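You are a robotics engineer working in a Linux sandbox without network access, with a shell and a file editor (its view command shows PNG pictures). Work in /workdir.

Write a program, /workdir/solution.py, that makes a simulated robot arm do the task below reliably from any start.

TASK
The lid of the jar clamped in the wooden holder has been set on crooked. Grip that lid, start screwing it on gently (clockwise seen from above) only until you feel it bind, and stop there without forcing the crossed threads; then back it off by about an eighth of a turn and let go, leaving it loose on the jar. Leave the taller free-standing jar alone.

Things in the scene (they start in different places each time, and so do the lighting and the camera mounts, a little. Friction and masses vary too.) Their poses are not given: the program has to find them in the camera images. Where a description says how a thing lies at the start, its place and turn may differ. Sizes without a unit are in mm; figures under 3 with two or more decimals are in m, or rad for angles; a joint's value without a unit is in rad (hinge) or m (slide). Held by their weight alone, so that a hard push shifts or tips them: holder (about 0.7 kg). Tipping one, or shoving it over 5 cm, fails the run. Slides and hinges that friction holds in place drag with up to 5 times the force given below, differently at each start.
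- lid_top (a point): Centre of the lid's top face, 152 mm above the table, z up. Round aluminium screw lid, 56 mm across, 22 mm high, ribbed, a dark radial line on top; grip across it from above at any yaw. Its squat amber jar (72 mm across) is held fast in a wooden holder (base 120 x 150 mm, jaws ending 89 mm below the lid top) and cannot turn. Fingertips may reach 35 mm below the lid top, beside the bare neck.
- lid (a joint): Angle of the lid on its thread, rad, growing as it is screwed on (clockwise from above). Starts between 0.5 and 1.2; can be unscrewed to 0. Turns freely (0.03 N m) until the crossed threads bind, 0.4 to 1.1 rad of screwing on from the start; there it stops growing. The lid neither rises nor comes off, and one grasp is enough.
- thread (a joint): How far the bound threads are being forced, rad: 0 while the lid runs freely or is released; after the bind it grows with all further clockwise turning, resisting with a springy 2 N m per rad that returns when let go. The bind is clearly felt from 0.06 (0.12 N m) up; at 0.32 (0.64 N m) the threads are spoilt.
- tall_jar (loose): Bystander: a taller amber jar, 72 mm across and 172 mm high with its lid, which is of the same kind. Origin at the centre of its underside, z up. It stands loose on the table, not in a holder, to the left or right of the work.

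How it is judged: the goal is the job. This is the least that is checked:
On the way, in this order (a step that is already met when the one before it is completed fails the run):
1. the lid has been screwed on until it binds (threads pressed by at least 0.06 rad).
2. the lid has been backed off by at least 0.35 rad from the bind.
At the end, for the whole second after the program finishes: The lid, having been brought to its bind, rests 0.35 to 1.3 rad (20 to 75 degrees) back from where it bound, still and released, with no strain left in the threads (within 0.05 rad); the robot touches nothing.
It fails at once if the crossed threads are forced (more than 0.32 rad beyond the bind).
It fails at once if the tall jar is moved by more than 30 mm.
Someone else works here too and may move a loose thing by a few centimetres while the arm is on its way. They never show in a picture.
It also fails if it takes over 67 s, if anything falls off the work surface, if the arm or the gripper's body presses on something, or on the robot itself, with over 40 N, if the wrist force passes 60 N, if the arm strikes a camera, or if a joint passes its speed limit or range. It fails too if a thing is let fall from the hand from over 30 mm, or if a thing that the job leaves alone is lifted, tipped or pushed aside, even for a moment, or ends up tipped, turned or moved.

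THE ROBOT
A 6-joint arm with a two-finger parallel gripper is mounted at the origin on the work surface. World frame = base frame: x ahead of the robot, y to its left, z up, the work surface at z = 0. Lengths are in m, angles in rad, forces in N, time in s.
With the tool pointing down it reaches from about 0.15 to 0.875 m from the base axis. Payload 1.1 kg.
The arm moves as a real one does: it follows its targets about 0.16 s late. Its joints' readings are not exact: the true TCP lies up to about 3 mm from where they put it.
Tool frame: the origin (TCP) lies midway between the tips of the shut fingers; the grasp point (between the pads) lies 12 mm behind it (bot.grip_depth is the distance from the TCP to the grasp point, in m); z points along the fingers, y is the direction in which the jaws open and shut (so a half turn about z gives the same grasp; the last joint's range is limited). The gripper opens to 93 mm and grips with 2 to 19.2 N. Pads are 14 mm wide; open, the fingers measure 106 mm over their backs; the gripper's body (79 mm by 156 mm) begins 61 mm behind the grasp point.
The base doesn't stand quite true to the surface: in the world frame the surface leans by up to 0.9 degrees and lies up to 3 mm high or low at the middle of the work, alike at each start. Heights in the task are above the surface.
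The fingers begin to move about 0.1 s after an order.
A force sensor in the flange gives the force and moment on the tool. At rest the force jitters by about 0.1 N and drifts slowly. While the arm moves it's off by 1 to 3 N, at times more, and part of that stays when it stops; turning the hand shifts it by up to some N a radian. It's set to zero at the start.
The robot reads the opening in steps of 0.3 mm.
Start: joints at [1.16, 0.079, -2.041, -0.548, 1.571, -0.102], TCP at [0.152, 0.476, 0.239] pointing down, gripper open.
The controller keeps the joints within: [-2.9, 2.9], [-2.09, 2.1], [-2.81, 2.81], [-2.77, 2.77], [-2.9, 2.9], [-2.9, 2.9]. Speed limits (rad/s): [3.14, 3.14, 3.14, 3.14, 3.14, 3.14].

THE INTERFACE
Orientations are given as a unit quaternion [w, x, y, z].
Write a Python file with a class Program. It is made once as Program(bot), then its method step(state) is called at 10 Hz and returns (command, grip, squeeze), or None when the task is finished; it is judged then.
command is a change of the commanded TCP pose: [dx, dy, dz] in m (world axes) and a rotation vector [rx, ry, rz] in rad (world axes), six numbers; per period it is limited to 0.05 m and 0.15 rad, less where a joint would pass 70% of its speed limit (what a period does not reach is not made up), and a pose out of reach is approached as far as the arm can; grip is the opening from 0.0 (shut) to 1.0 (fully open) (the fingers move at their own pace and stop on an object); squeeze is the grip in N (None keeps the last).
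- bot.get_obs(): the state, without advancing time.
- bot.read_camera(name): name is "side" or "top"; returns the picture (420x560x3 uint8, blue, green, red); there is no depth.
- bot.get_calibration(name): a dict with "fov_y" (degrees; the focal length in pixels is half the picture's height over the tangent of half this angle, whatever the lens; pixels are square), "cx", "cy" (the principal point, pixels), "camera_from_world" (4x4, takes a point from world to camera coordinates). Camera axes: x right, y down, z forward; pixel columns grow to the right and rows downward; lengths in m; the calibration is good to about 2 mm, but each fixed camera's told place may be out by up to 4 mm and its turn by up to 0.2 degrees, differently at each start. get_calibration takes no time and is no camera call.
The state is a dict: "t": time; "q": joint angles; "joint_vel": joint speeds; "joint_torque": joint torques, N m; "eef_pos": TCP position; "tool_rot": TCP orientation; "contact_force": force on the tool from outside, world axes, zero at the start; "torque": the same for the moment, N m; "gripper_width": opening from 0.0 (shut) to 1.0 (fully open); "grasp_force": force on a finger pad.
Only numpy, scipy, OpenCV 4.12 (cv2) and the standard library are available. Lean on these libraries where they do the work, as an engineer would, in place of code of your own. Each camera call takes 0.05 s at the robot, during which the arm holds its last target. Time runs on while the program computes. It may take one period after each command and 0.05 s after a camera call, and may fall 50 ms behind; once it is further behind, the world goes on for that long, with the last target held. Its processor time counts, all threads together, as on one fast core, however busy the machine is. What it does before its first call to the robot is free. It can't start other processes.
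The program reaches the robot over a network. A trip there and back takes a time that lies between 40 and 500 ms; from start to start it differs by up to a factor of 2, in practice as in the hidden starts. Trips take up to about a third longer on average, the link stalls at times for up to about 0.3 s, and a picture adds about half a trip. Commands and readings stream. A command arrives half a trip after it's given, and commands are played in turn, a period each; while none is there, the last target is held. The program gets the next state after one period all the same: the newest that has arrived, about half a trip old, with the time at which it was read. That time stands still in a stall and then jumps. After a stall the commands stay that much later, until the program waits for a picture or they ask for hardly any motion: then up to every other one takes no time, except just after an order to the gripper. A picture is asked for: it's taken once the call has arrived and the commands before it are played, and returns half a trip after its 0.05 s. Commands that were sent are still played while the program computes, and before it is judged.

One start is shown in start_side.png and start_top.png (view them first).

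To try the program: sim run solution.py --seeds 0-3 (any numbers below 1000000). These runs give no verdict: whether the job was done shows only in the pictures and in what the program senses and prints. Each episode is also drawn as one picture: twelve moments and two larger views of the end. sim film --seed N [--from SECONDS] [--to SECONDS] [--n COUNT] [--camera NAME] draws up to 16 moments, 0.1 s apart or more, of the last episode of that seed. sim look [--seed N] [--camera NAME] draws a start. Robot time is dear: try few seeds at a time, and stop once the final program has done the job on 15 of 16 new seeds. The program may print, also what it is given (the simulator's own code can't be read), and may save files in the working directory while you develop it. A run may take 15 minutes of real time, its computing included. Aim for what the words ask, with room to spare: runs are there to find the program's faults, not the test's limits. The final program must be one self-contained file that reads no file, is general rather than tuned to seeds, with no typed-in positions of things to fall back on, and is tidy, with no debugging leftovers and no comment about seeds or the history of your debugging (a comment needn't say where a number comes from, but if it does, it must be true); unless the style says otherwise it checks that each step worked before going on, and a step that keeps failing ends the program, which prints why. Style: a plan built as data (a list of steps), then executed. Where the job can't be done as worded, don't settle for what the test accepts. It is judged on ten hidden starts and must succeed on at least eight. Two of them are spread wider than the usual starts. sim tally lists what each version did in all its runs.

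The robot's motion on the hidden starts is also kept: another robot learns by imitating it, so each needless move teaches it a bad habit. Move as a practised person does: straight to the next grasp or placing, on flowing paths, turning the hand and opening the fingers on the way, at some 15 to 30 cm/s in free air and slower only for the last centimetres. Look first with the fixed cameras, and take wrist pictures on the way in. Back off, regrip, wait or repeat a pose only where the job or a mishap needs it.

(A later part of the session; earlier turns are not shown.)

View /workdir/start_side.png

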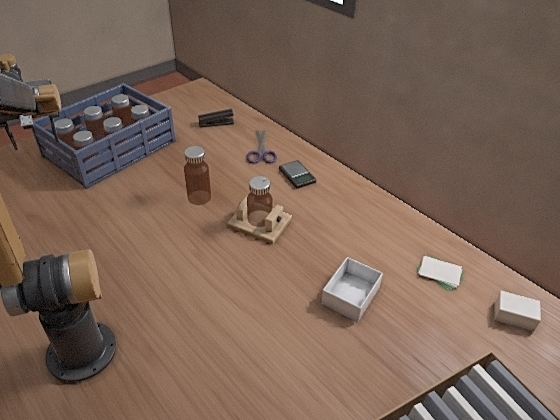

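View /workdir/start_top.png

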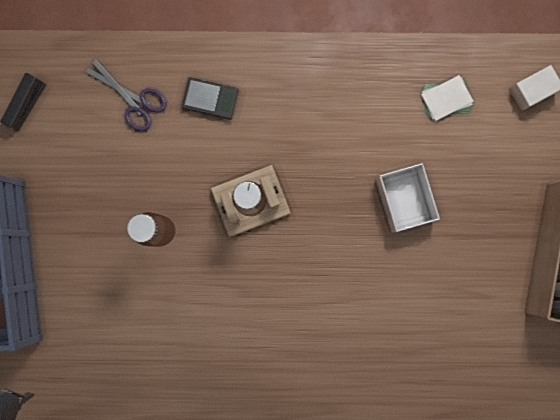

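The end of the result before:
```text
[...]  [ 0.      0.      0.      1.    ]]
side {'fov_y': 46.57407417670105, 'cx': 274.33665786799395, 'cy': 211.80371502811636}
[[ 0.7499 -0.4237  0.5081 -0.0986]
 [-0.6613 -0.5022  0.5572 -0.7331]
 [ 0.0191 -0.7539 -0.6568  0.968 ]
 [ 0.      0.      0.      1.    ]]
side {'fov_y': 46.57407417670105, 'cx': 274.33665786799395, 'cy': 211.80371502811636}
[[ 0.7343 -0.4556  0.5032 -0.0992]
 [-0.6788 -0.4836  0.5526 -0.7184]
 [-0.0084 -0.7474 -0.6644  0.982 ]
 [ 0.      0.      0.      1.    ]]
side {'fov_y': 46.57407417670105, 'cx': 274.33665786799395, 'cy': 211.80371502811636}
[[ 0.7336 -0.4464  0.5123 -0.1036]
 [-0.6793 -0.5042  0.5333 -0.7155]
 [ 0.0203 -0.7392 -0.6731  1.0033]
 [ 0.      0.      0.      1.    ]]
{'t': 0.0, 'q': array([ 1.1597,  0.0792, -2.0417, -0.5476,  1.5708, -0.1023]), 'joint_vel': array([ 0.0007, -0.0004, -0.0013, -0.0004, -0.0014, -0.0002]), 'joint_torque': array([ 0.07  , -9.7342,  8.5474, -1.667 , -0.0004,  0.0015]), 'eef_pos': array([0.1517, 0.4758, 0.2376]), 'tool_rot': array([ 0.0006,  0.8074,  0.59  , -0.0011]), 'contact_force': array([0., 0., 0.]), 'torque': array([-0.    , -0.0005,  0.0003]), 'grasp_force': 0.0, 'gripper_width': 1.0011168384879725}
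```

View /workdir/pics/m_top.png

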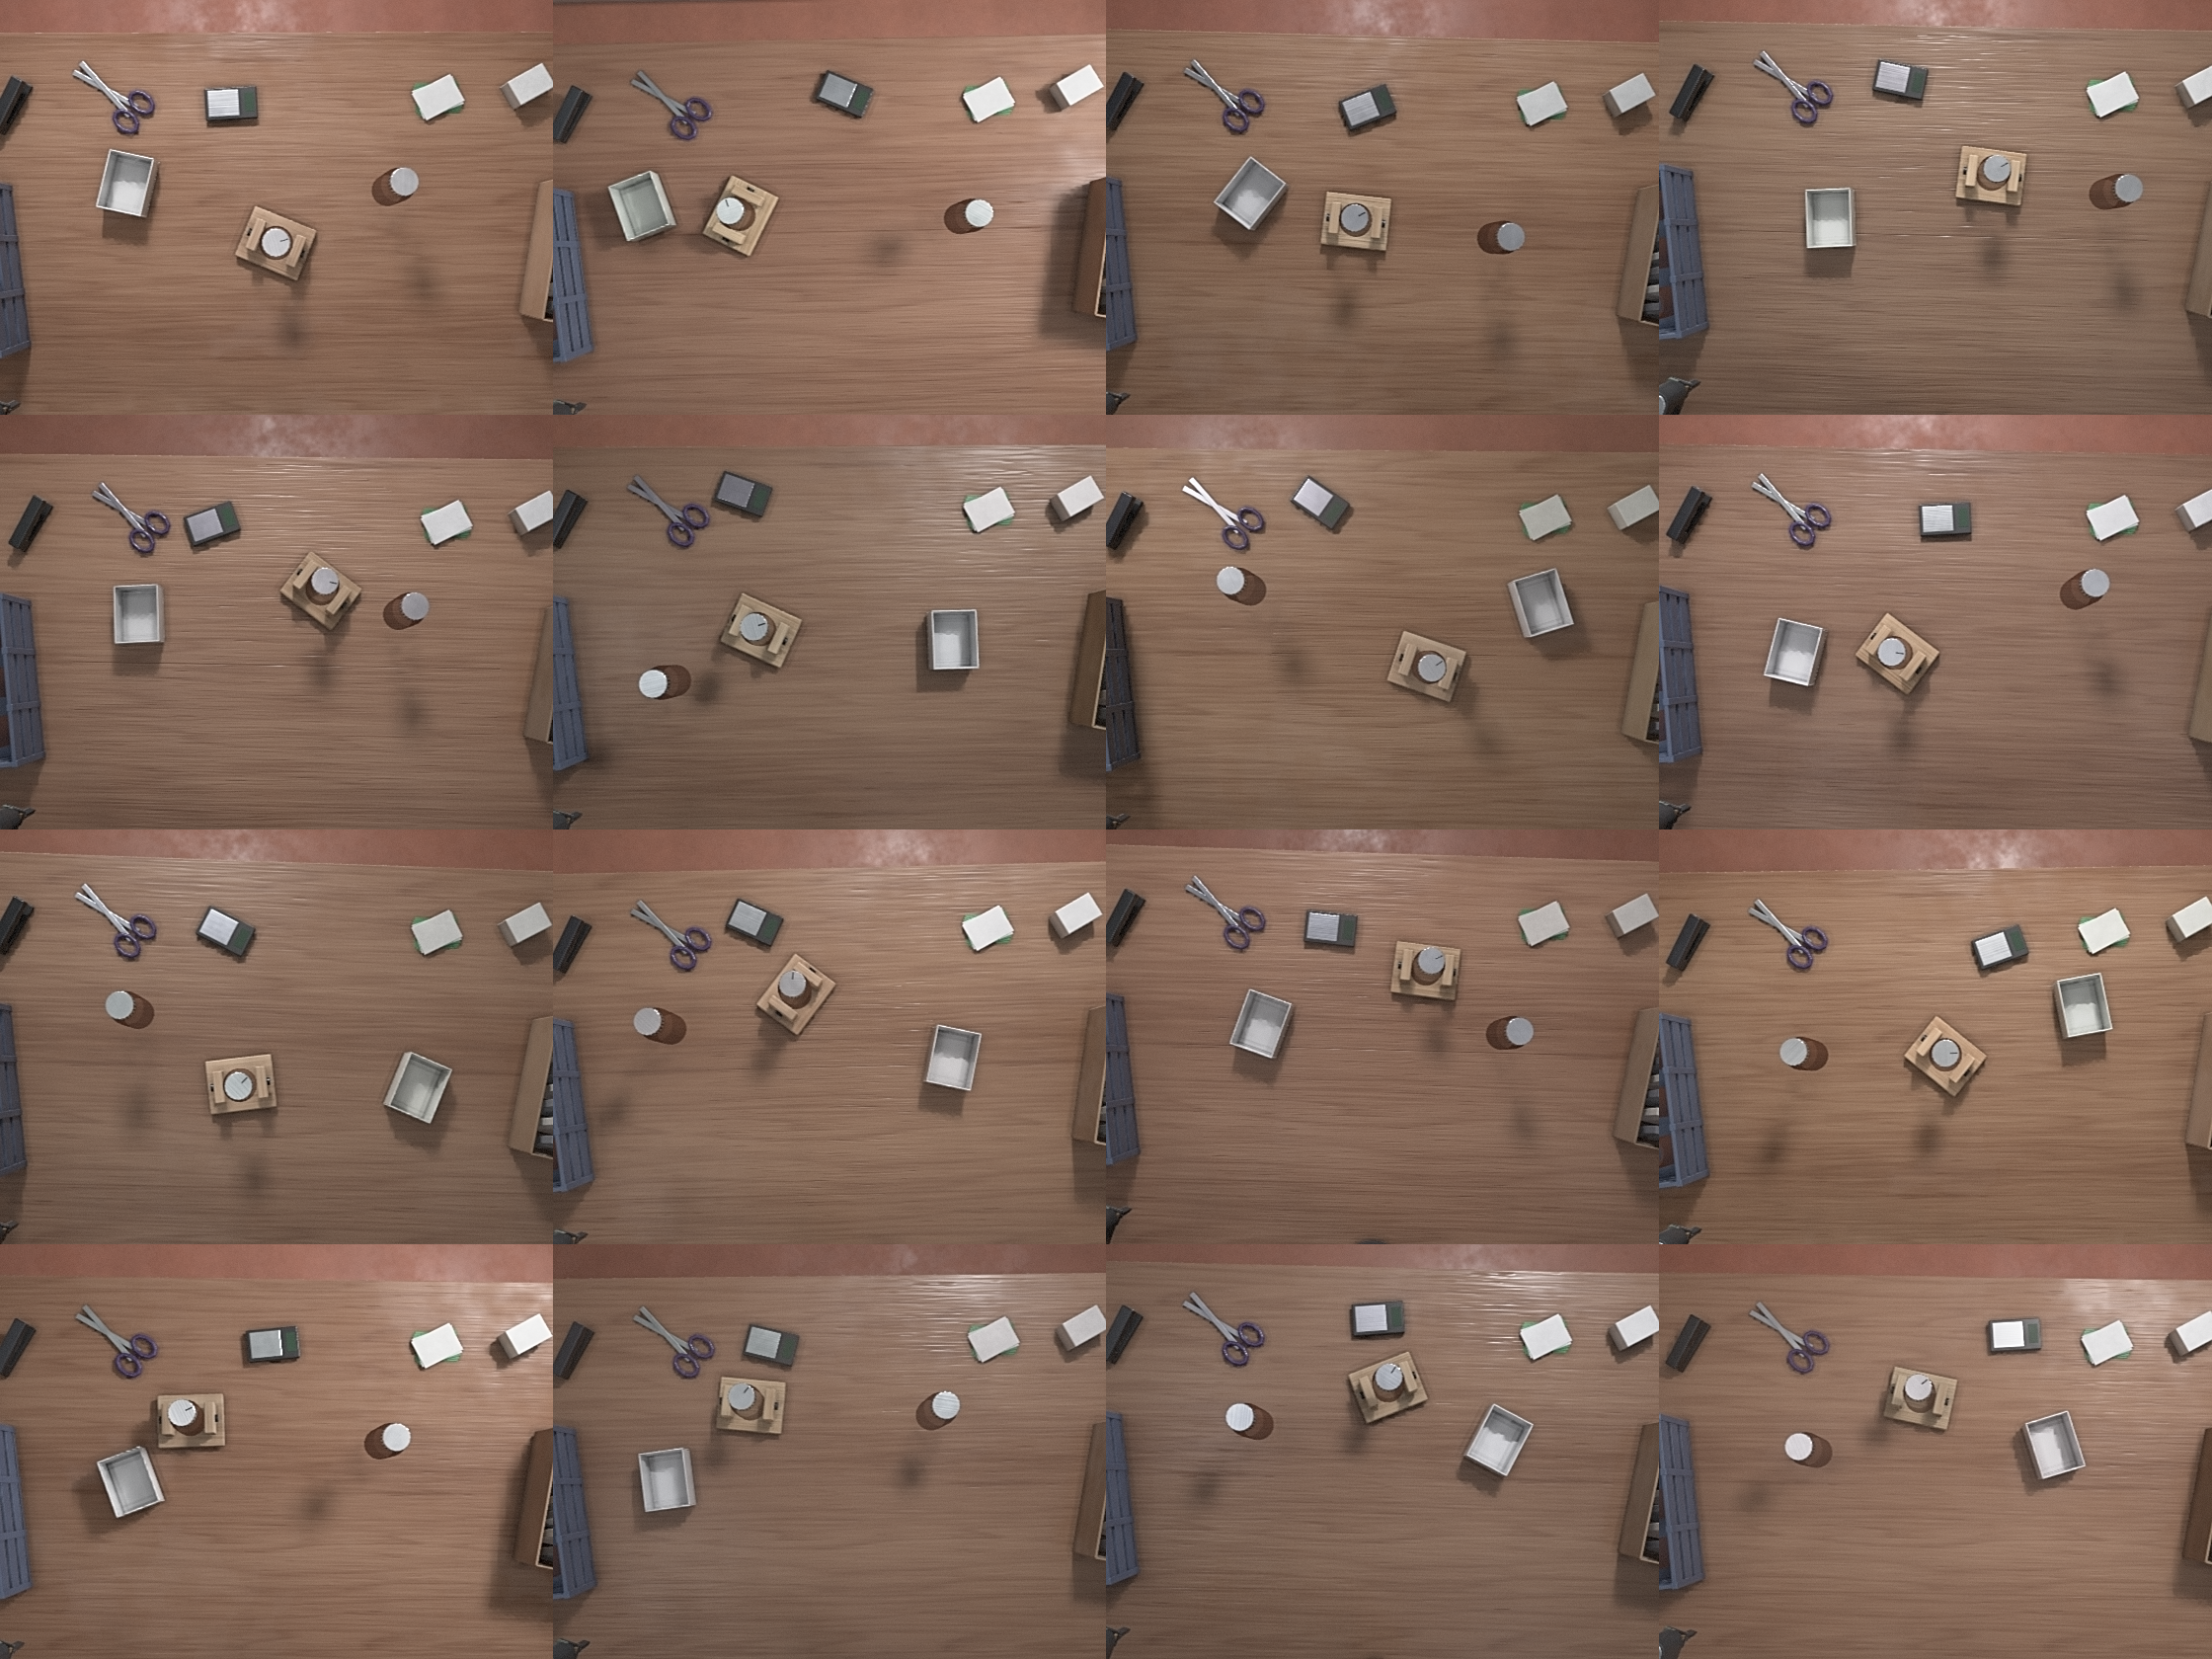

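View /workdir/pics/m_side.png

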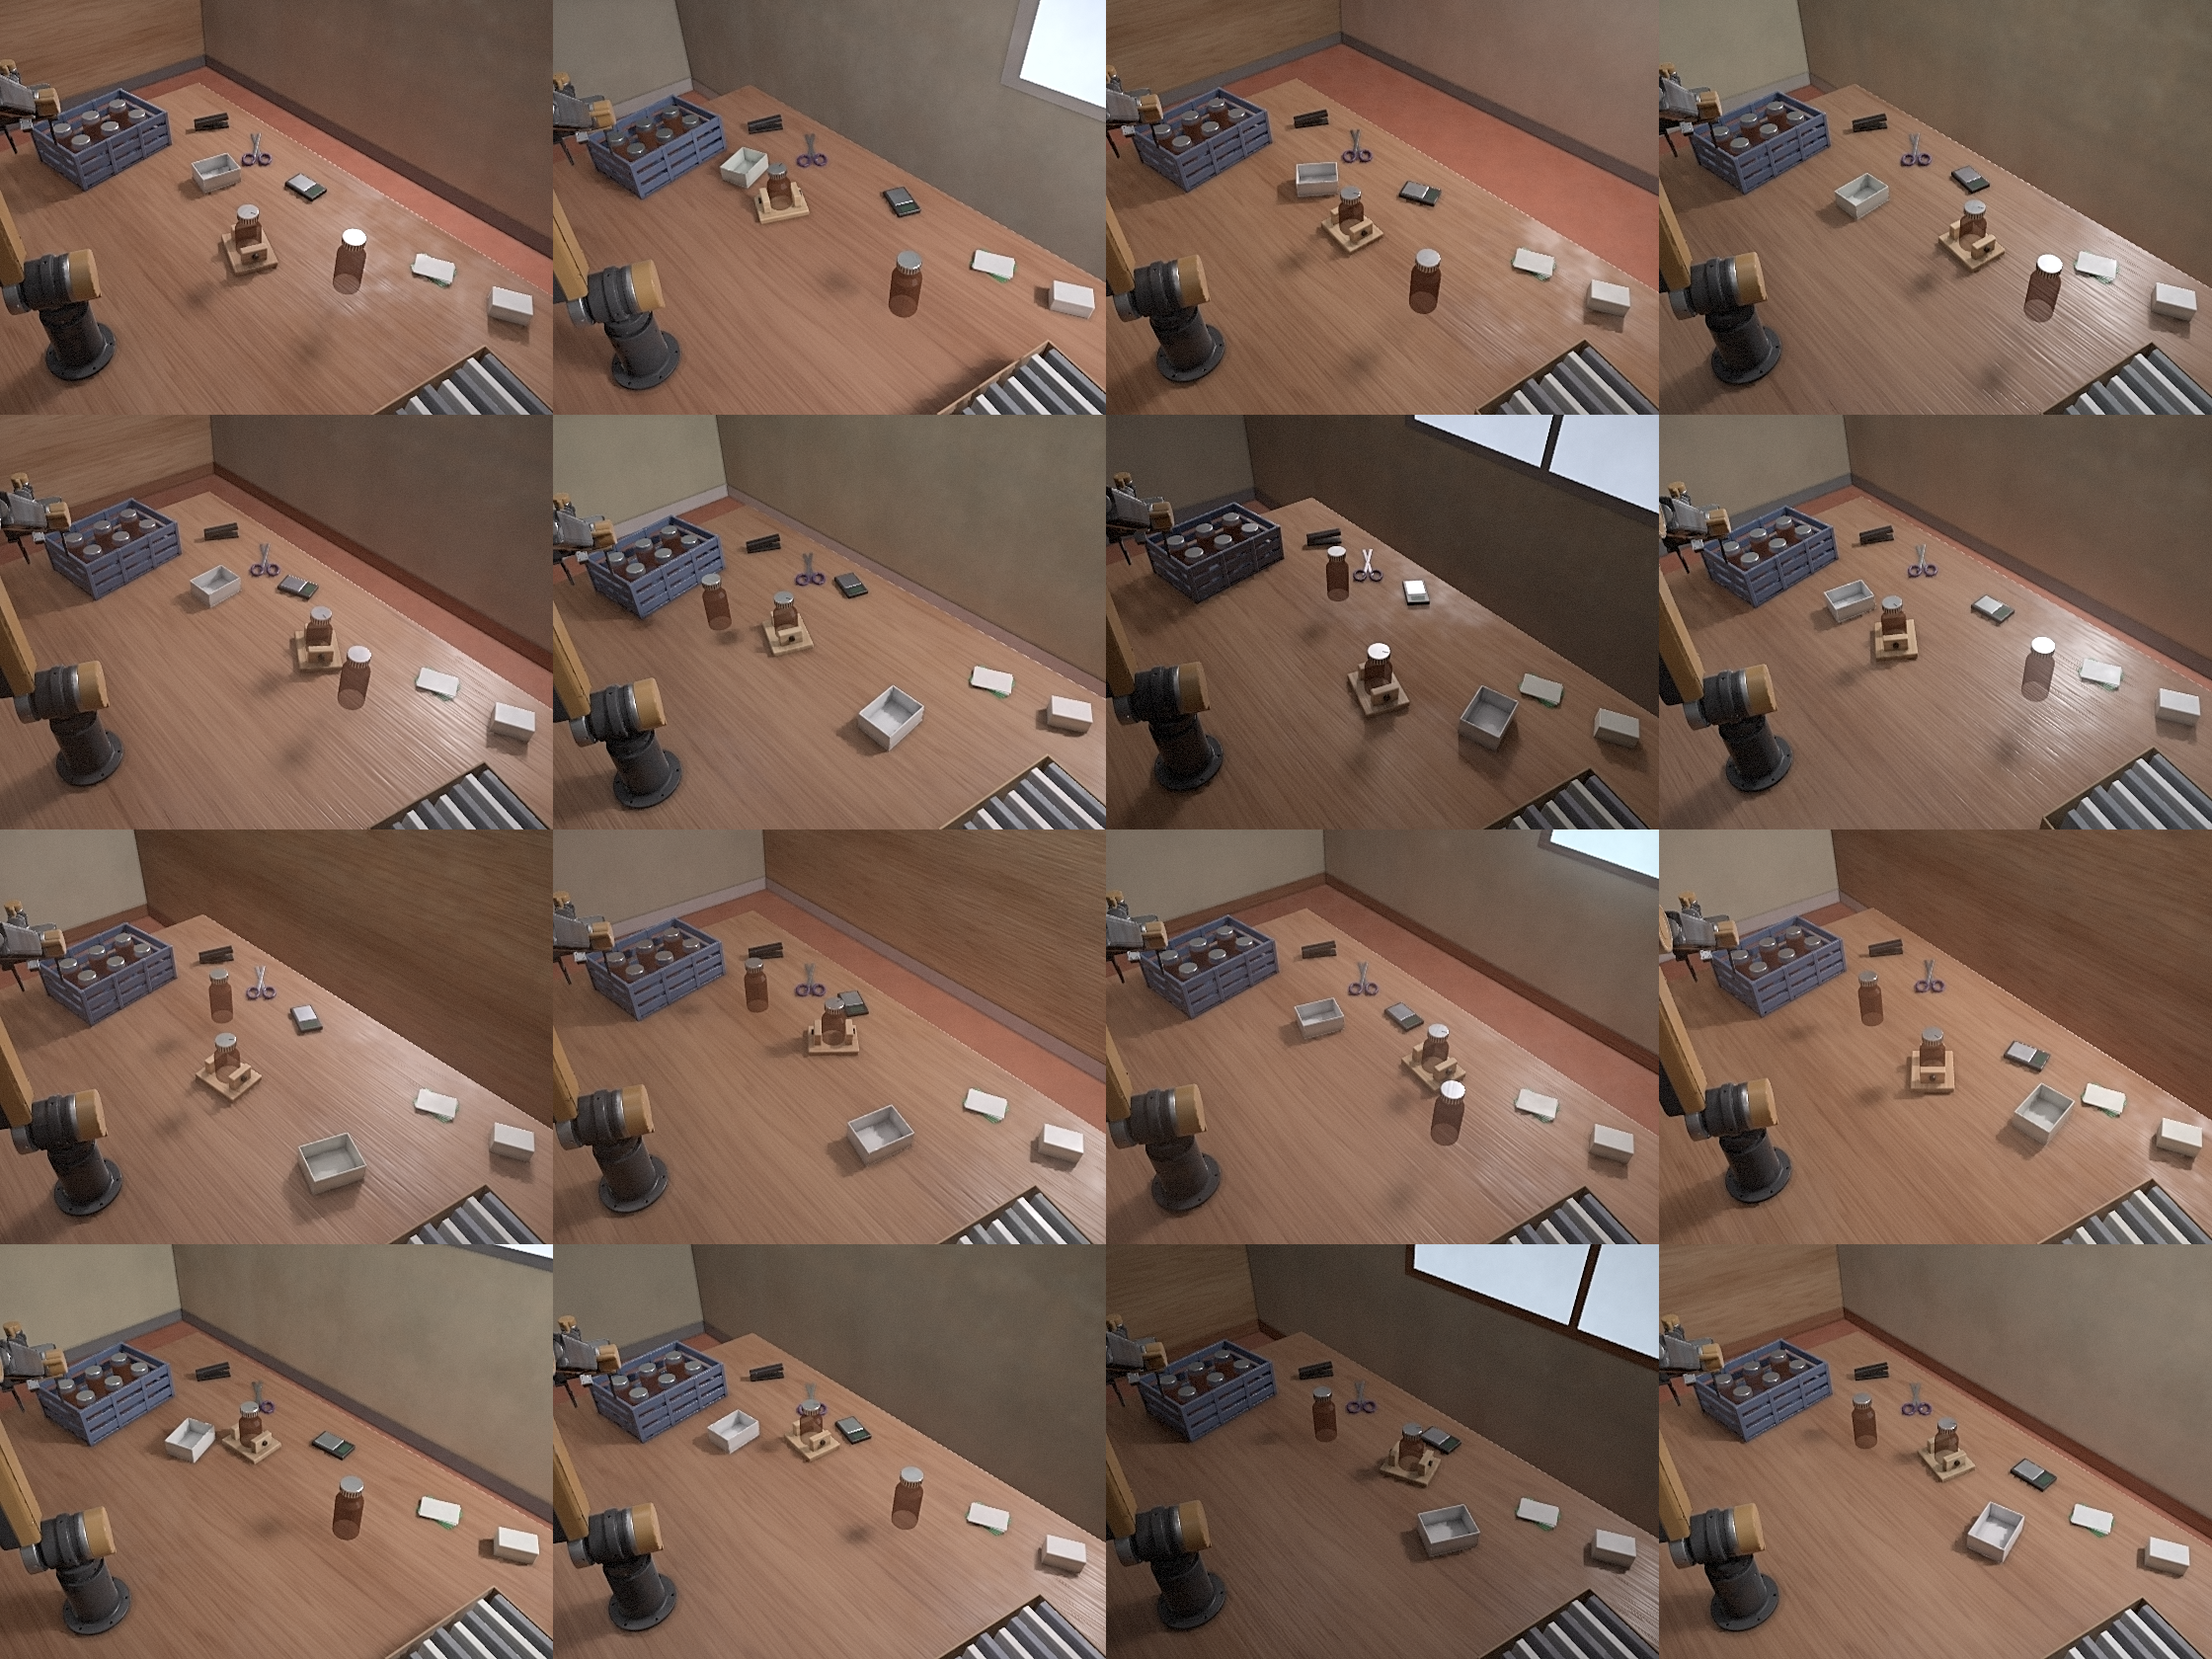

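```bash
cd /workdir; cat > zoom.py <<'E'
import pickle,numpy as np,cv2
np.set_printoptions(precision=4,suppress=True)
D=[pickle.load(open(f'data/s{i}.pkl','rb')) for i in range(16)]
P=[(276,242),(731,210),(1355,217),(1997,168),(325,580),(754,627),(1432,667),(1892,652),(238,1085),(792,983),(1432,960),(1945,1052),(182,1413),(741,1396),(1389,1377),(1918,1387)]
rows=[];T=[];S=[];A=[]
for i,d in enumerate(D):
    u,v=np.array(P[i])*2240/2212-[560*(i%4),420*(i//4)]
    im,c=d['top']; f=210/np.tan(np.radians(c['fov_y']/2)); W=np.linalg.inv(c['camera_from_world'])
    r=W[:3,:3]@[(u-c['cx'])/f,(v-c['cy'])/f,1]; p=W[:3,3]+r*(0.152-W[2,3])/r[2]; print(i,p)
    t=cv2.getRectSubPix(im,(60,60),(round(u)+.5,round(v)+.5));T.append(cv2.resize(t,None,fx=4,fy=4,interpolation=0))
    im,c=d['side']; f=210/np.tan(np.radians(c['fov_y']/2)); q=np.array(c['camera_from_world'])@[*p,1]; u,v=q[:2]/q[2]*f+[c['cx'],c['cy']]
    s=cv2.resize(cv2.getRectSubPix(im,(60,60),(u,v)),None,fx=4,fy=4,interpolation=0); cv2.circle(s,(120,120),2,(0,0,255),-1);S.append(s)
cv2.imwrite('pics/z.png',np.vstack([np.hstack(T[:8]),np.hstack(S[:8]),np.hstack(T[8:]),np.hstack(S[8:])]))
E
python3 zoom.py
```

View /workdir/pics/z.png

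```text
0 [ 0.4893 -0.0027  0.152 ]
1 [0.5546 0.2092 0.152 ]
2 [0.5393 0.0543 0.152 ]
3 [ 0.6242 -0.1023  0.152 ]
4 [ 0.65   -0.0855  0.152 ]
5 [0.5395 0.1532 0.152 ]
6 [ 0.473  -0.1072  0.152 ]
7 [0.4903 0.1042 0.152 ]
8 [0.4567 0.0669 0.152 ]
9 [0.677  0.0771 0.152 ]
10 [ 0.6988 -0.1062  0.152 ]
11 [ 0.525  -0.0029  0.152 ]
12 [0.6351 0.1915 0.152 ]
13 [0.6712 0.1883 0.152 ]
14 [ 0.6894 -0.0114  0.152 ]
15 [0.6786 0.0588 0.152 ]
```

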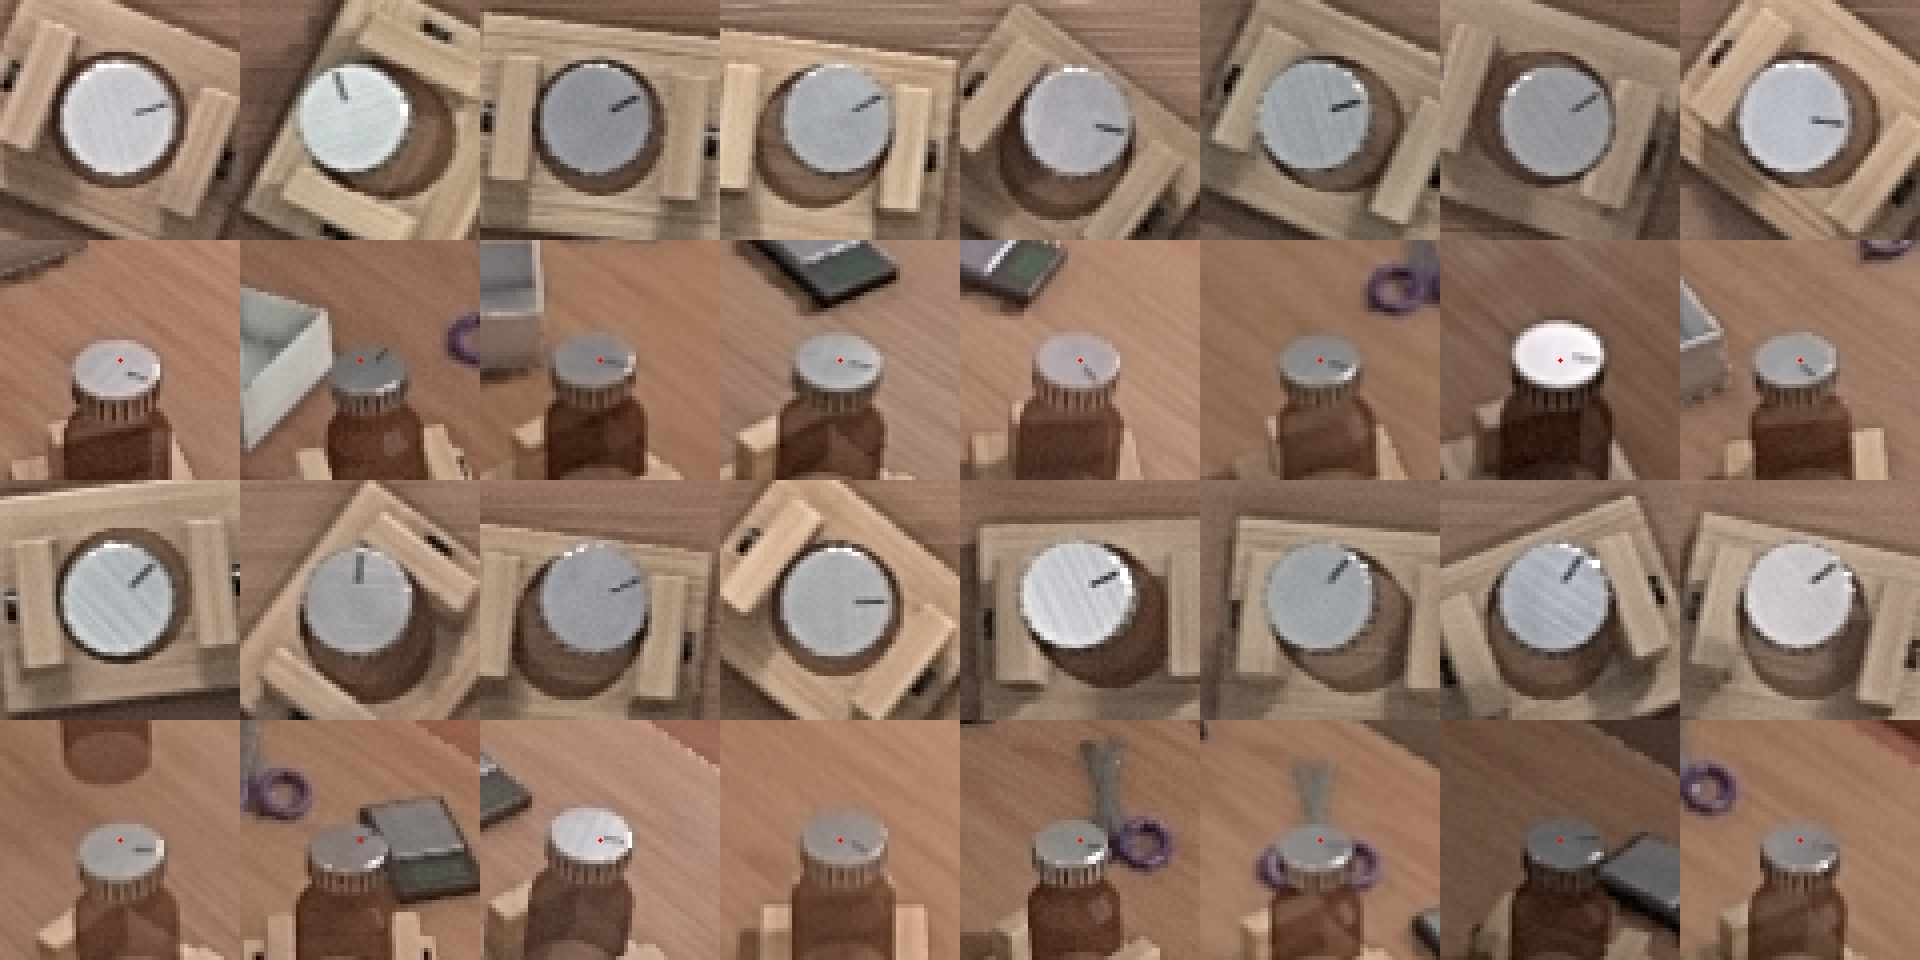

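```bash
cd /workdir; cat > vis.py <<'E'
import cv2
import numpy as np
from scipy.optimize import least_squares
from scipy.spatial.transform import Rotation

LID_HEIGHT = 0.152
LID_RADIUS = 0.028
TALL_HEIGHT = 0.172


def circle(radius, count=48):
    a = np.linspace(0, 2 * np.pi, count, endpoint=False)
    return np.multiply.outer(radius, np.stack([np.cos(a), np.sin(a), 0 * a], -1))


def warmth(bgr):
    """Near 0 for bare metal, 0.15 and more for wood and amber glass."""
    return (bgr[..., 2] - bgr[..., 0]) / (bgr[..., 2] + bgr[..., 0] + 10)


class View:
    """One picture together with its camera's geometry."""

    def __init__(self, bot, name):
        self.image = bot.read_camera(name).astype(np.float32)
        cal = bot.get_calibration(name)
        self.focal = self.image.shape[0] / 2 / np.tan(np.radians(cal["fov_y"]) / 2)
        self.principal = np.array([cal["cx"], cal["cy"]])
        pose = np.asarray(cal["camera_from_world"])
        self.rot = pose[:3, :3]
        self.origin = -self.rot.T @ pose[:3, 3]

    def project(self, points):
        local = (points - self.origin) @ self.rot.T
        return local[..., :2] / local[..., 2:] * self.focal + self.principal

    def lift(self, pixel, height):
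        ray = np.append((pixel - self.principal) / self.focal, 1) @ self.rot
        return self.origin + ray * (height - self.origin[2]) / ray[2]

    def colours(self, points):
        """Colours at a two-dimensional array of world points."""
        pixels = self.project(points).astype(np.float32)
        return cv2.remap(self.image, pixels, None, cv2.INTER_LINEAR, borderMode=cv2.BORDER_REPLICATE)


def rim_scores(view, centres):
    """How much each centre looks like the middle of a lid's top face, 0 to 1."""
    face, inner, outer = (view.colours(centres[:, None] + circle(LID_RADIUS + d))
                          for d in (-0.014, -0.0025, 0.0025))
    edge = (np.abs(np.log((inner.mean(-1) + 10) / (outer.mean(-1) + 10)))
            + 3 * np.maximum(warmth(outer) - warmth(inner), 0))
    metal = np.clip((0.16 - np.abs(warmth(np.hstack([face, inner])))) / 0.06, 0, 1)
    return np.tanh(edge).mean(1) * metal.mean(1) ** 2


def fit_rim(view, guess, reach):
    """The best lid centre within reach of a guess, at the guess's height, and its score."""
    for span, pitch in ((reach, 0.002), (0.002, 0.0004)):
        ticks = np.arange(-span, span + pitch / 2, pitch)
        centres = guess + np.stack(np.meshgrid(ticks, ticks, [0.0]), -1).reshape(-1, 3)
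        scores = rim_scores(view, centres)
        guess = centres[scores.argmax()]
    return guess, scores.max()


def lid_candidates(top):
    radius = LID_RADIUS * top.focal / (top.origin[2] - LID_HEIGHT)
    half = int(1.35 * radius)
    rows, cols = np.mgrid[-half:half + 1, -half:half + 1]
    disc = (np.hypot(rows, cols) < radius).astype(np.float32)
    metal = np.clip((0.14 - warmth(top.image)) / 0.1, 0, 1)
    match = cv2.matchTemplate(metal, disc, cv2.TM_CCOEFF_NORMED)
    found = []
    for _ in range(5):
        _, best, _, corner = cv2.minMaxLoc(match)
        cv2.circle(match, corner, half, -1, -1)
        centre, score = fit_rim(top, top.lift(np.add(corner, half), LID_HEIGHT), 0.004)
        found.append((centre, score, best))
    return found


def holder_score(top, centre):
    foot = centre * [1, 1, 0] + [0, 0, 0.02]
    near, far = (top.colours(foot + circle(np.array(r))) for r in ([0.046, 0.051, 0.056], [0.11, 0.12, 0.13]))
    hue = [np.median(cv2.cvtColor(c, cv2.COLOR_BGR2HSV)[..., 0]) for c in (near, far)]
    return hue[0] - hue[1]


def mark(view, centre):
    grey = view.colours(centre + circle(np.linspace(0.011, 0.021, 6), 180)).mean((0, 2))
    return grey.argmin() * 2 * np.pi / 180, 1 - grey.min() / np.median(grey)
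E
cat > tv.py <<'E'
import pickle,time
from vis import *
np.set_printoptions(precision=4,suppress=True,linewidth=200)
class B:
    def __init__(s,d): s.d=d
    def read_camera(s,n): return s.d[n][0]
    def get_calibration(s,n): return s.d[n][1]
T=[];S=[]
def crop(v,c):
    p=v.project(c); o=np.round(p)
    im=cv2.resize(cv2.getRectSubPix(v.image.astype(np.uint8),(41,41),tuple(o)),None,fx=6,fy=6,interpolation=0)
    for q in v.project(c+circle(LID_RADIUS,24)): cv2.circle(im,tuple(np.round((q-o+20.5)*6-.5).astype(int)),1,(0,0,255),-1)
    return im
if __name__=='__main__':
  for i in range(16):
    b=B(pickle.load(open(f'data/s{i}.pkl','rb'))); t0=time.time()
    top,side=View(b,'top'),View(b,'side')
    C=lid_candidates(top)
    print(i,' | '.join('%.2f %.2f h%.1f m%.2f'%(m,s,holder_score(top,c),mark(top,c)[1]) for c,s,m in C))
    c=max(C[:2],key=lambda c:holder_score(top,c[0]))[0]
    cs,ss=fit_rim(side,c,0.06)
    print('     ',c,(cs-c)*1000,ss,time.time()-t0)
    T.append(crop(top,c));S.append(crop(side,cs))
  cv2.imwrite('pics/z.png',np.vstack([np.hstack(T[:8]),np.hstack(S[:8]),np.hstack(T[8:]),np.hstack(S[8:])]))
E
python3 tv.py
```

View /workdir/pics/z.png

```text
0 1.00 0.00 h-0.1 m0.13 | 1.00 0.00 h0.1 m0.02 | 1.00 0.00 h0.0 m0.30 | 1.00 0.00 h-0.1 m0.08 | 1.00 0.00 h-0.1 m0.07
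      [ 0.7437 -0.0152  0.152 ] [-62.  -35.6   0. ] 0.27738717 0.06933879852294922
1 1.00 0.00 h0.1 m0.06 | 1.00 0.00 h-0.2 m0.04 | 1.00 0.00 h-0.0 m0.07 | 1.00 0.00 h-0.0 m0.04 | 1.00 0.00 h-0.1 m0.02
      [0.7636 0.4233 0.152 ] [-58.4 -14.8   0. ] 0.20597173 0.06328487396240234
2 1.00 0.00 h-0.1 m0.11 | 1.00 0.00 h-0.3 m0.10 | 1.00 0.00 h-0.2 m0.07 | 1.00 0.00 h0.3 m0.08 | 1.00 0.00 h0.4 m0.04
      [0.8714 0.0753 0.152 ] [-62. -62.   0.] 0.0 0.060399770736694336
3 1.00 0.00 h0.2 m0.07 | 1.00 0.00 h0.6 m0.07 | 1.00 0.00 h0.3 m0.04 | 1.00 0.00 h0.1 m0.05 | 1.00 0.00 h-0.0 m0.05
      [0.7484 0.3975 0.152 ] [-58.    1.6   0. ] 0.1000633 0.059564828872680664
4 1.00 0.00 h-0.2 m0.05 | 1.00 0.00 h-0.0 m0.05 | 1.00 0.00 h-0.2 m0.06 | 1.00 0.00 h-0.4 m0.06 | 1.00 0.00 h-0.2 m0.07
      [0.7052 0.3841 0.152 ] [-55.6  45.2   0. ] 0.011913264 0.058691978454589844
5 1.00 0.00 h-0.2 m0.06 | 1.00 0.00 h-0.1 m0.05 | 1.00 0.00 h-0.2 m0.04 | 1.00 0.00 h-0.6 m0.07 | 1.00 0.00 h0.1 m0.04
      [0.6451 0.3096 0.152 ] [34. 62.  0.] 0.01496043 0.05566072463989258
6 1.00 0.00 h0.5 m0.08 | 1.00 0.00 h0.5 m0.07 | 1.00 0.00 h0.2 m0.06 | 1.00 0.00 h0.3 m0.07 | 1.00 0.00 h0.2 m0.04
      [0.7569 0.4318 0.152 ] [-62.  -39.2   0. ] 0.19264318 0.0561676025390625
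7 1.00 0.00 h0.3 m0.06 | 1.00 0.00 h0.1 m0.08 | 1.00 0.00 h0.3 m0.05 | 1.00 0.00 h0.1 m0.12 | 1.00 0.00 h-0.1 m0.07
      [0.7515 0.431  0.152 ] [-48.8 -13.2   0. ] 0.04250967 0.05612897872924805
8 1.00 0.00 h0.1 m0.04 | 1.00 0.00 h0.3 m0.08 | 1.00 0.00 h-0.1 m0.05 | 1.00 0.00 h-0.2 m0.06 | 1.00 0.00 h-0.4 m0.04
      [ 0.6907 -0.3178  0.152 ] [-22.4 -50.    0. ] 0.09364432 0.06077742576599121
9 1.00 0.00 h0.7 m0.05 | 1.00 0.00 h0.4 m0.10 | 1.00 0.00 h0.1 m0.04 | 1.00 0.00 h0.3 m0.04 | 1.00 0.00 h0.2 m0.11
      [ 0.7884 -0.4347  0.152 ] [-62.   4.   0.] 0.013755209 0.05621504783630371
10 1.00 0.00 h-0.1 m0.06 | 1.00 0.00 h0.4 m0.07 | 1.00 0.00 h0.2 m0.07 | 1.00 0.00 h0.2 m0.08 | 1.00 0.00 h-0.3 m0.07
      [0.7841 0.4366 0.152 ] [-60.8   8.    0. ] 0.0007511159 0.059148550033569336
11 1.00 0.00 h-0.0 m0.04 | 1.00 0.00 h0.1 m0.03 | 1.00 0.00 h-0.2 m0.07 | 1.00 0.00 h-0.2 m0.03 | 1.00 0.00 h0.1 m0.06
      [ 0.8105 -0.0058  0.152 ] [-6. 60.  0.] 1.198453e-07 0.056139230728149414
12 1.00 0.00 h0.3 m0.06 | 1.00 0.00 h0.3 m0.05 | 1.00 0.00 h0.3 m0.06 | 1.00 0.00 h0.5 m0.08 | 1.00 0.00 h0.4 m0.04
      [ 0.6801 -0.2732  0.152 ] [-62.  46.   0.] 0.054972574 0.05725717544555664
13 1.00 0.00 h0.4 m0.09 | 1.00 0.00 h-0.5 m0.06 | 1.00 0.00 h-0.6 m0.04 | 1.00 0.00 h-0.5 m0.03 | 1.00 0.00 h-0.4 m0.05
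      [ 0.663 -0.317  0.152] [ 16.8 -62.    0. ] 0.0096730525 0.059387922286987305
14 1.00 0.00 h0.1 m0.07 | 1.00 0.00 h0.1 m0.04 | 1.00 0.00 h0.3 m0.03 | 1.00 0.00 h0.3 m0.06 | 1.00 0.00 h-0.0 m0.05
      [0.753 0.396 0.152] [-54.4  12.    0. ] 0.10732556 0.0573270320892334
15 1.00 0.00 h0.1 m0.06 | 1.00 0.00 h0.1 m0.05 | 1.00 0.00 h0.2 m0.06 | 1.00 0.00 h0.2 m0.04 | 1.00 0.00 h-0.1 m0.05
      [0.7609 0.4078 0.152 ] [-60.8  -4.4   0. ] 0.1141921 0.05928969383239746
```

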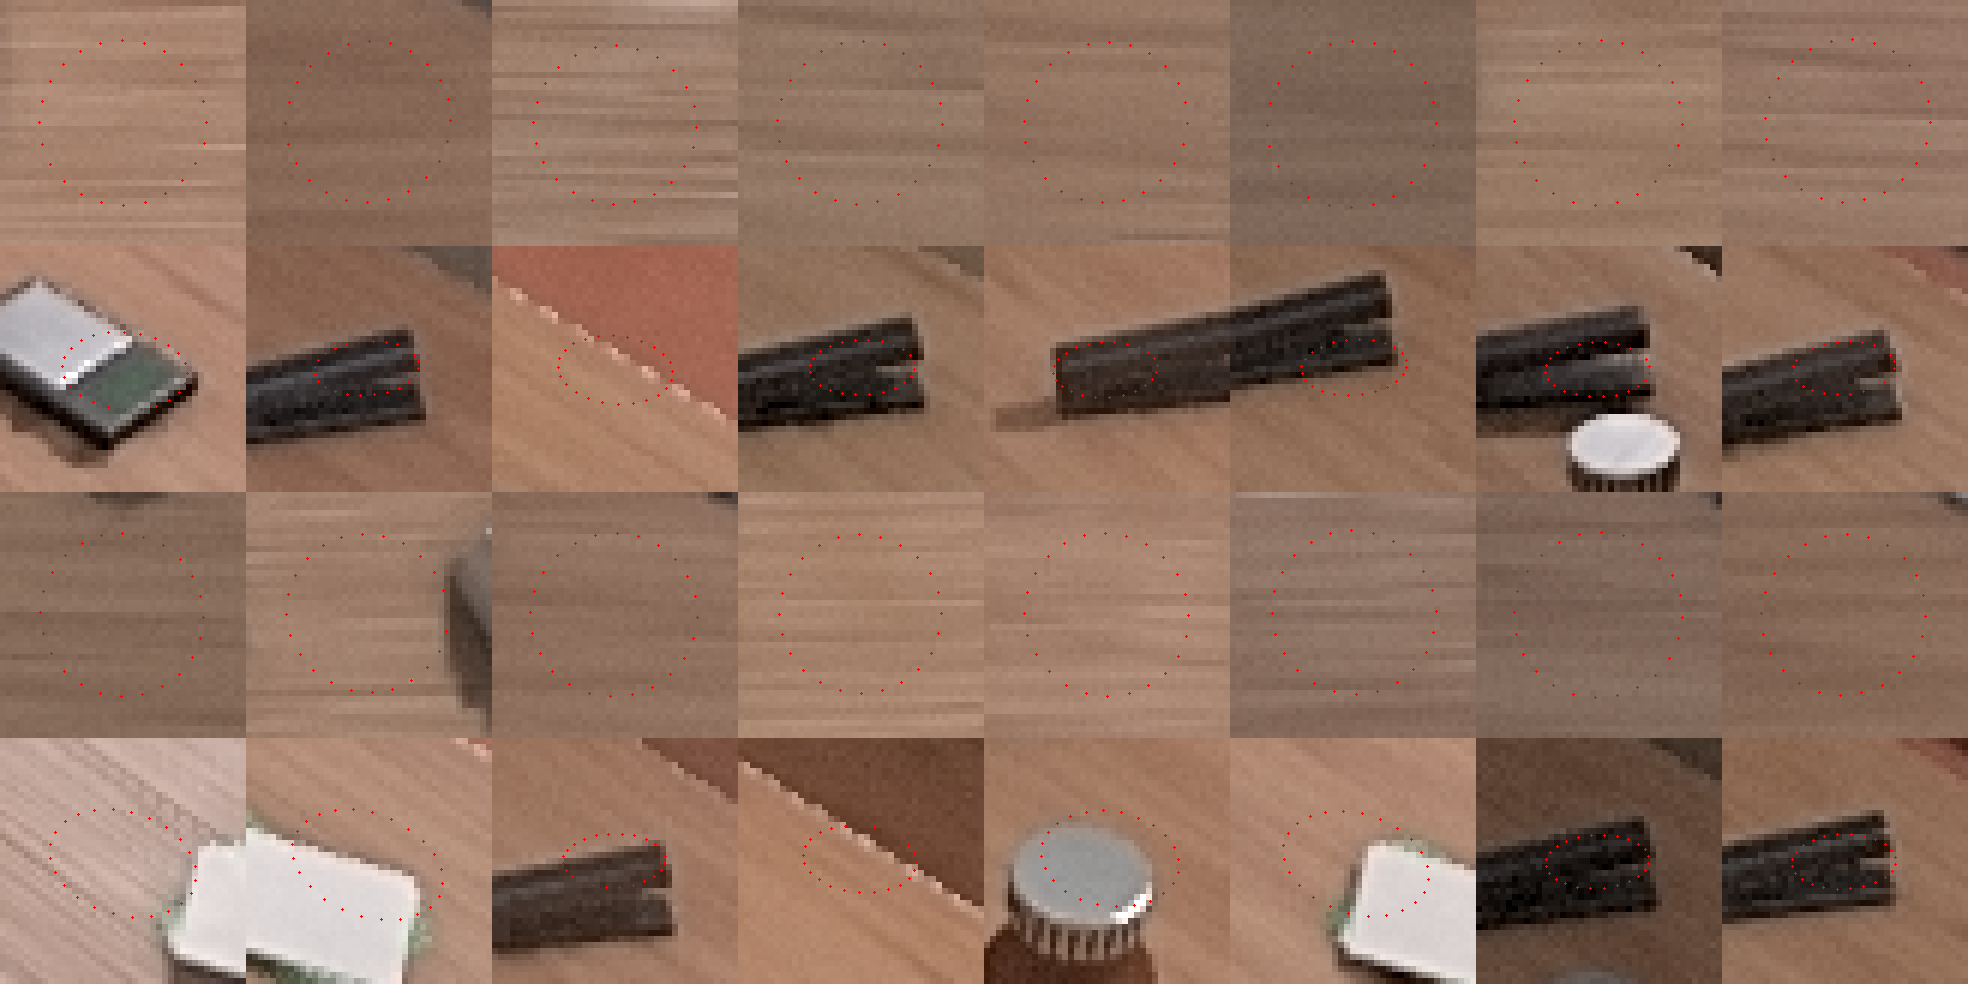

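```bash
cd /workdir; python3 - <<'E'
s=open('vis.py').read()
s=s.replace('''    disc = (np.hypot(rows, cols) < radius).astype(np.float32)
    metal = np.clip((0.14 - warmth(top.image)) / 0.1, 0, 1)
    match = cv2.matchTemplate(metal, disc, cv2.TM_CCOEFF_NORMED)
''','''    disc = np.hypot(rows, cols) < radius
    ring = (np.hypot(rows, cols) <= half) & ~disc
    metal = np.clip((0.16 - warmth(top.image)) / 0.12, 0, 1)
    match = cv2.filter2D(metal, -1, disc / disc.sum() - ring / ring.sum())
''').replace('np.add(corner, half)','np.array(corner)')
open('vis.py','w').write(s)
E
python3 tv.py
```

View /workdir/pics/z.png

```text
0 0.90 0.77 h-0.1 m0.03 | 0.89 0.93 h4.1 m0.37 | 0.58 0.25 h-0.0 m0.59 | 0.50 0.33 h0.3 m0.41 | 0.49 0.40 h0.3 m0.02
      [ 0.4899 -0.0017  0.152 ] [-7.6 -6.8  0. ] 0.64144474 0.06667113304138184
1 0.85 0.82 h0.1 m0.08 | 0.82 0.80 h11.5 m0.39 | 0.56 0.29 h0.1 m0.38 | 0.50 0.34 h0.2 m0.01 | 0.46 0.20 h0.0 m0.07
      [0.5543 0.2117 0.152 ] [ -5.2 -17.6   0. ] 0.39123243 0.0649104118347168
2 0.86 0.73 h-0.3 m0.03 | 0.82 0.84 h6.8 m0.50 | 0.53 0.38 h0.0 m0.02 | 0.52 0.29 h-0.2 m0.48 | 0.50 0.39 h-0.0 m0.67
      [0.5375 0.0555 0.152 ] [-2.   0.8  0. ] 0.49304885 0.060237884521484375
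3 0.84 0.63 h7.0 m0.37 | 0.81 0.68 h-0.3 m0.02 | 0.50 0.32 h-0.1 m0.28 | 0.49 0.30 h0.2 m0.52 | 0.46 0.33 h0.7 m0.32
      [ 0.6244 -0.101   0.152 ] [-2.8 -2.   0. ] 0.5389146 0.061246395111083984
4 0.86 0.70 h-0.2 m0.04 | 0.86 0.73 h6.0 m0.46 | 0.49 0.26 h0.0 m0.62 | 0.46 0.33 h0.8 m0.30 | 0.44 0.32 h-0.3 m0.10
      [ 0.649  -0.0841  0.152 ] [-0.8 -1.6  0. ] 0.47536865 0.0581049919128418
5 0.71 0.69 h8.8 m0.57 | 0.66 0.87 h-0.0 m0.04 | 0.52 0.29 h-0.1 m0.33 | 0.44 0.08 h0.1 m0.43 | 0.42 0.35 h-0.4 m0.02
      [0.5402 0.1535 0.152 ] [-2.4 -2.8  0. ] 0.47666648 0.06442689895629883
6 0.84 0.80 h-0.3 m0.04 | 0.81 0.82 h3.7 m0.36 | 0.50 0.35 h0.1 m0.16 | 0.49 0.28 h0.1 m0.75 | 0.46 0.31 h0.7 m0.26
      [ 0.4726 -0.1046  0.152 ] [2.8 1.6 0. ] 0.881061 0.06264853477478027
7 0.89 0.82 h7.2 m0.48 | 0.85 0.75 h0.1 m0.02 | 0.57 0.31 h-0.2 m0.31 | 0.51 0.30 h0.1 m0.71 | 0.48 0.32 h0.1 m0.48
      [0.4907 0.1053 0.152 ] [-3.2  0.   0. ] 0.5341058 0.062064170837402344
8 0.85 0.90 h6.2 m0.49 | 0.82 0.79 h-0.0 m0.02 | 0.57 0.23 h-0.3 m0.36 | 0.52 0.39 h-0.0 m0.02 | 0.47 0.29 h-0.0 m0.64
      [0.4561 0.0669 0.152 ] [-5.2 -9.2  0. ] 0.5669319 0.06295633316040039
9 0.88 0.76 h-0.5 m0.03 | 0.85 0.64 h3.5 m0.35 | 0.52 0.28 h0.2 m0.31 | 0.51 0.37 h0.1 m0.02 | 0.49 0.21 h-0.3 m0.10
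      [0.6755 0.0764 0.152 ] [-11.2  -2.    0. ] 0.3463414 0.06368327140808105
10 0.87 0.75 h-0.2 m0.02 | 0.85 0.60 h7.6 m0.36 | 0.56 0.31 h-0.1 m0.30 | 0.52 0.36 h0.2 m0.03 | 0.49 0.37 h0.3 m0.02
      [ 0.6991 -0.1039  0.152 ] [-1.2  4.   0. ] 0.60119617 0.06194758415222168
11 0.93 0.90 h4.0 m0.45 | 0.89 0.76 h-0.2 m0.05 | 0.47 0.25 h-0.0 m0.34 | 0.45 0.38 h0.5 m0.01 | 0.45 0.32 h0.8 m0.27
      [ 0.5232 -0.0029  0.152 ] [ 4.8 -1.2  0. ] 0.36851087 0.0645444393157959
12 0.88 0.83 h-0.2 m0.02 | 0.77 0.76 h6.4 m0.55 | 0.57 0.28 h-0.4 m0.34 | 0.43 0.33 h0.2 m0.07 | 0.42 0.23 h0.1 m0.08
      [0.6357 0.1921 0.152 ] [-8.8 -1.6  0. ] 0.47652578 0.06562352180480957
13 0.80 0.82 h0.2 m0.04 | 0.74 0.57 h8.0 m0.46 | 0.47 0.23 h0.1 m0.28 | 0.42 0.08 h-0.1 m0.48 | 0.42 0.27 h0.6 m0.20
      [0.6714 0.1879 0.152 ] [-10.4  -7.2   0. ] 0.40491232 0.06657958030700684
14 0.76 0.71 h8.0 m0.44 | 0.69 0.85 h-0.3 m0.04 | 0.55 0.30 h0.1 m0.34 | 0.46 0.09 h-0.1 m0.54 | 0.44 0.14 h-0.5 m0.14
      [ 0.6903 -0.0102  0.152 ] [-3.2 -7.6  0. ] 0.4795746 0.09118509292602539
15 0.86 0.86 h-0.9 m0.02 | 0.76 0.64 h8.0 m0.49 | 0.44 0.26 h-0.3 m0.09 | 0.41 0.18 h0.0 m0.18 | 0.40 0.31 h0.6 m0.29
      [0.679  0.0582 0.152 ] [-6.8 -7.2  0. ] 0.41519 0.06527209281921387
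```

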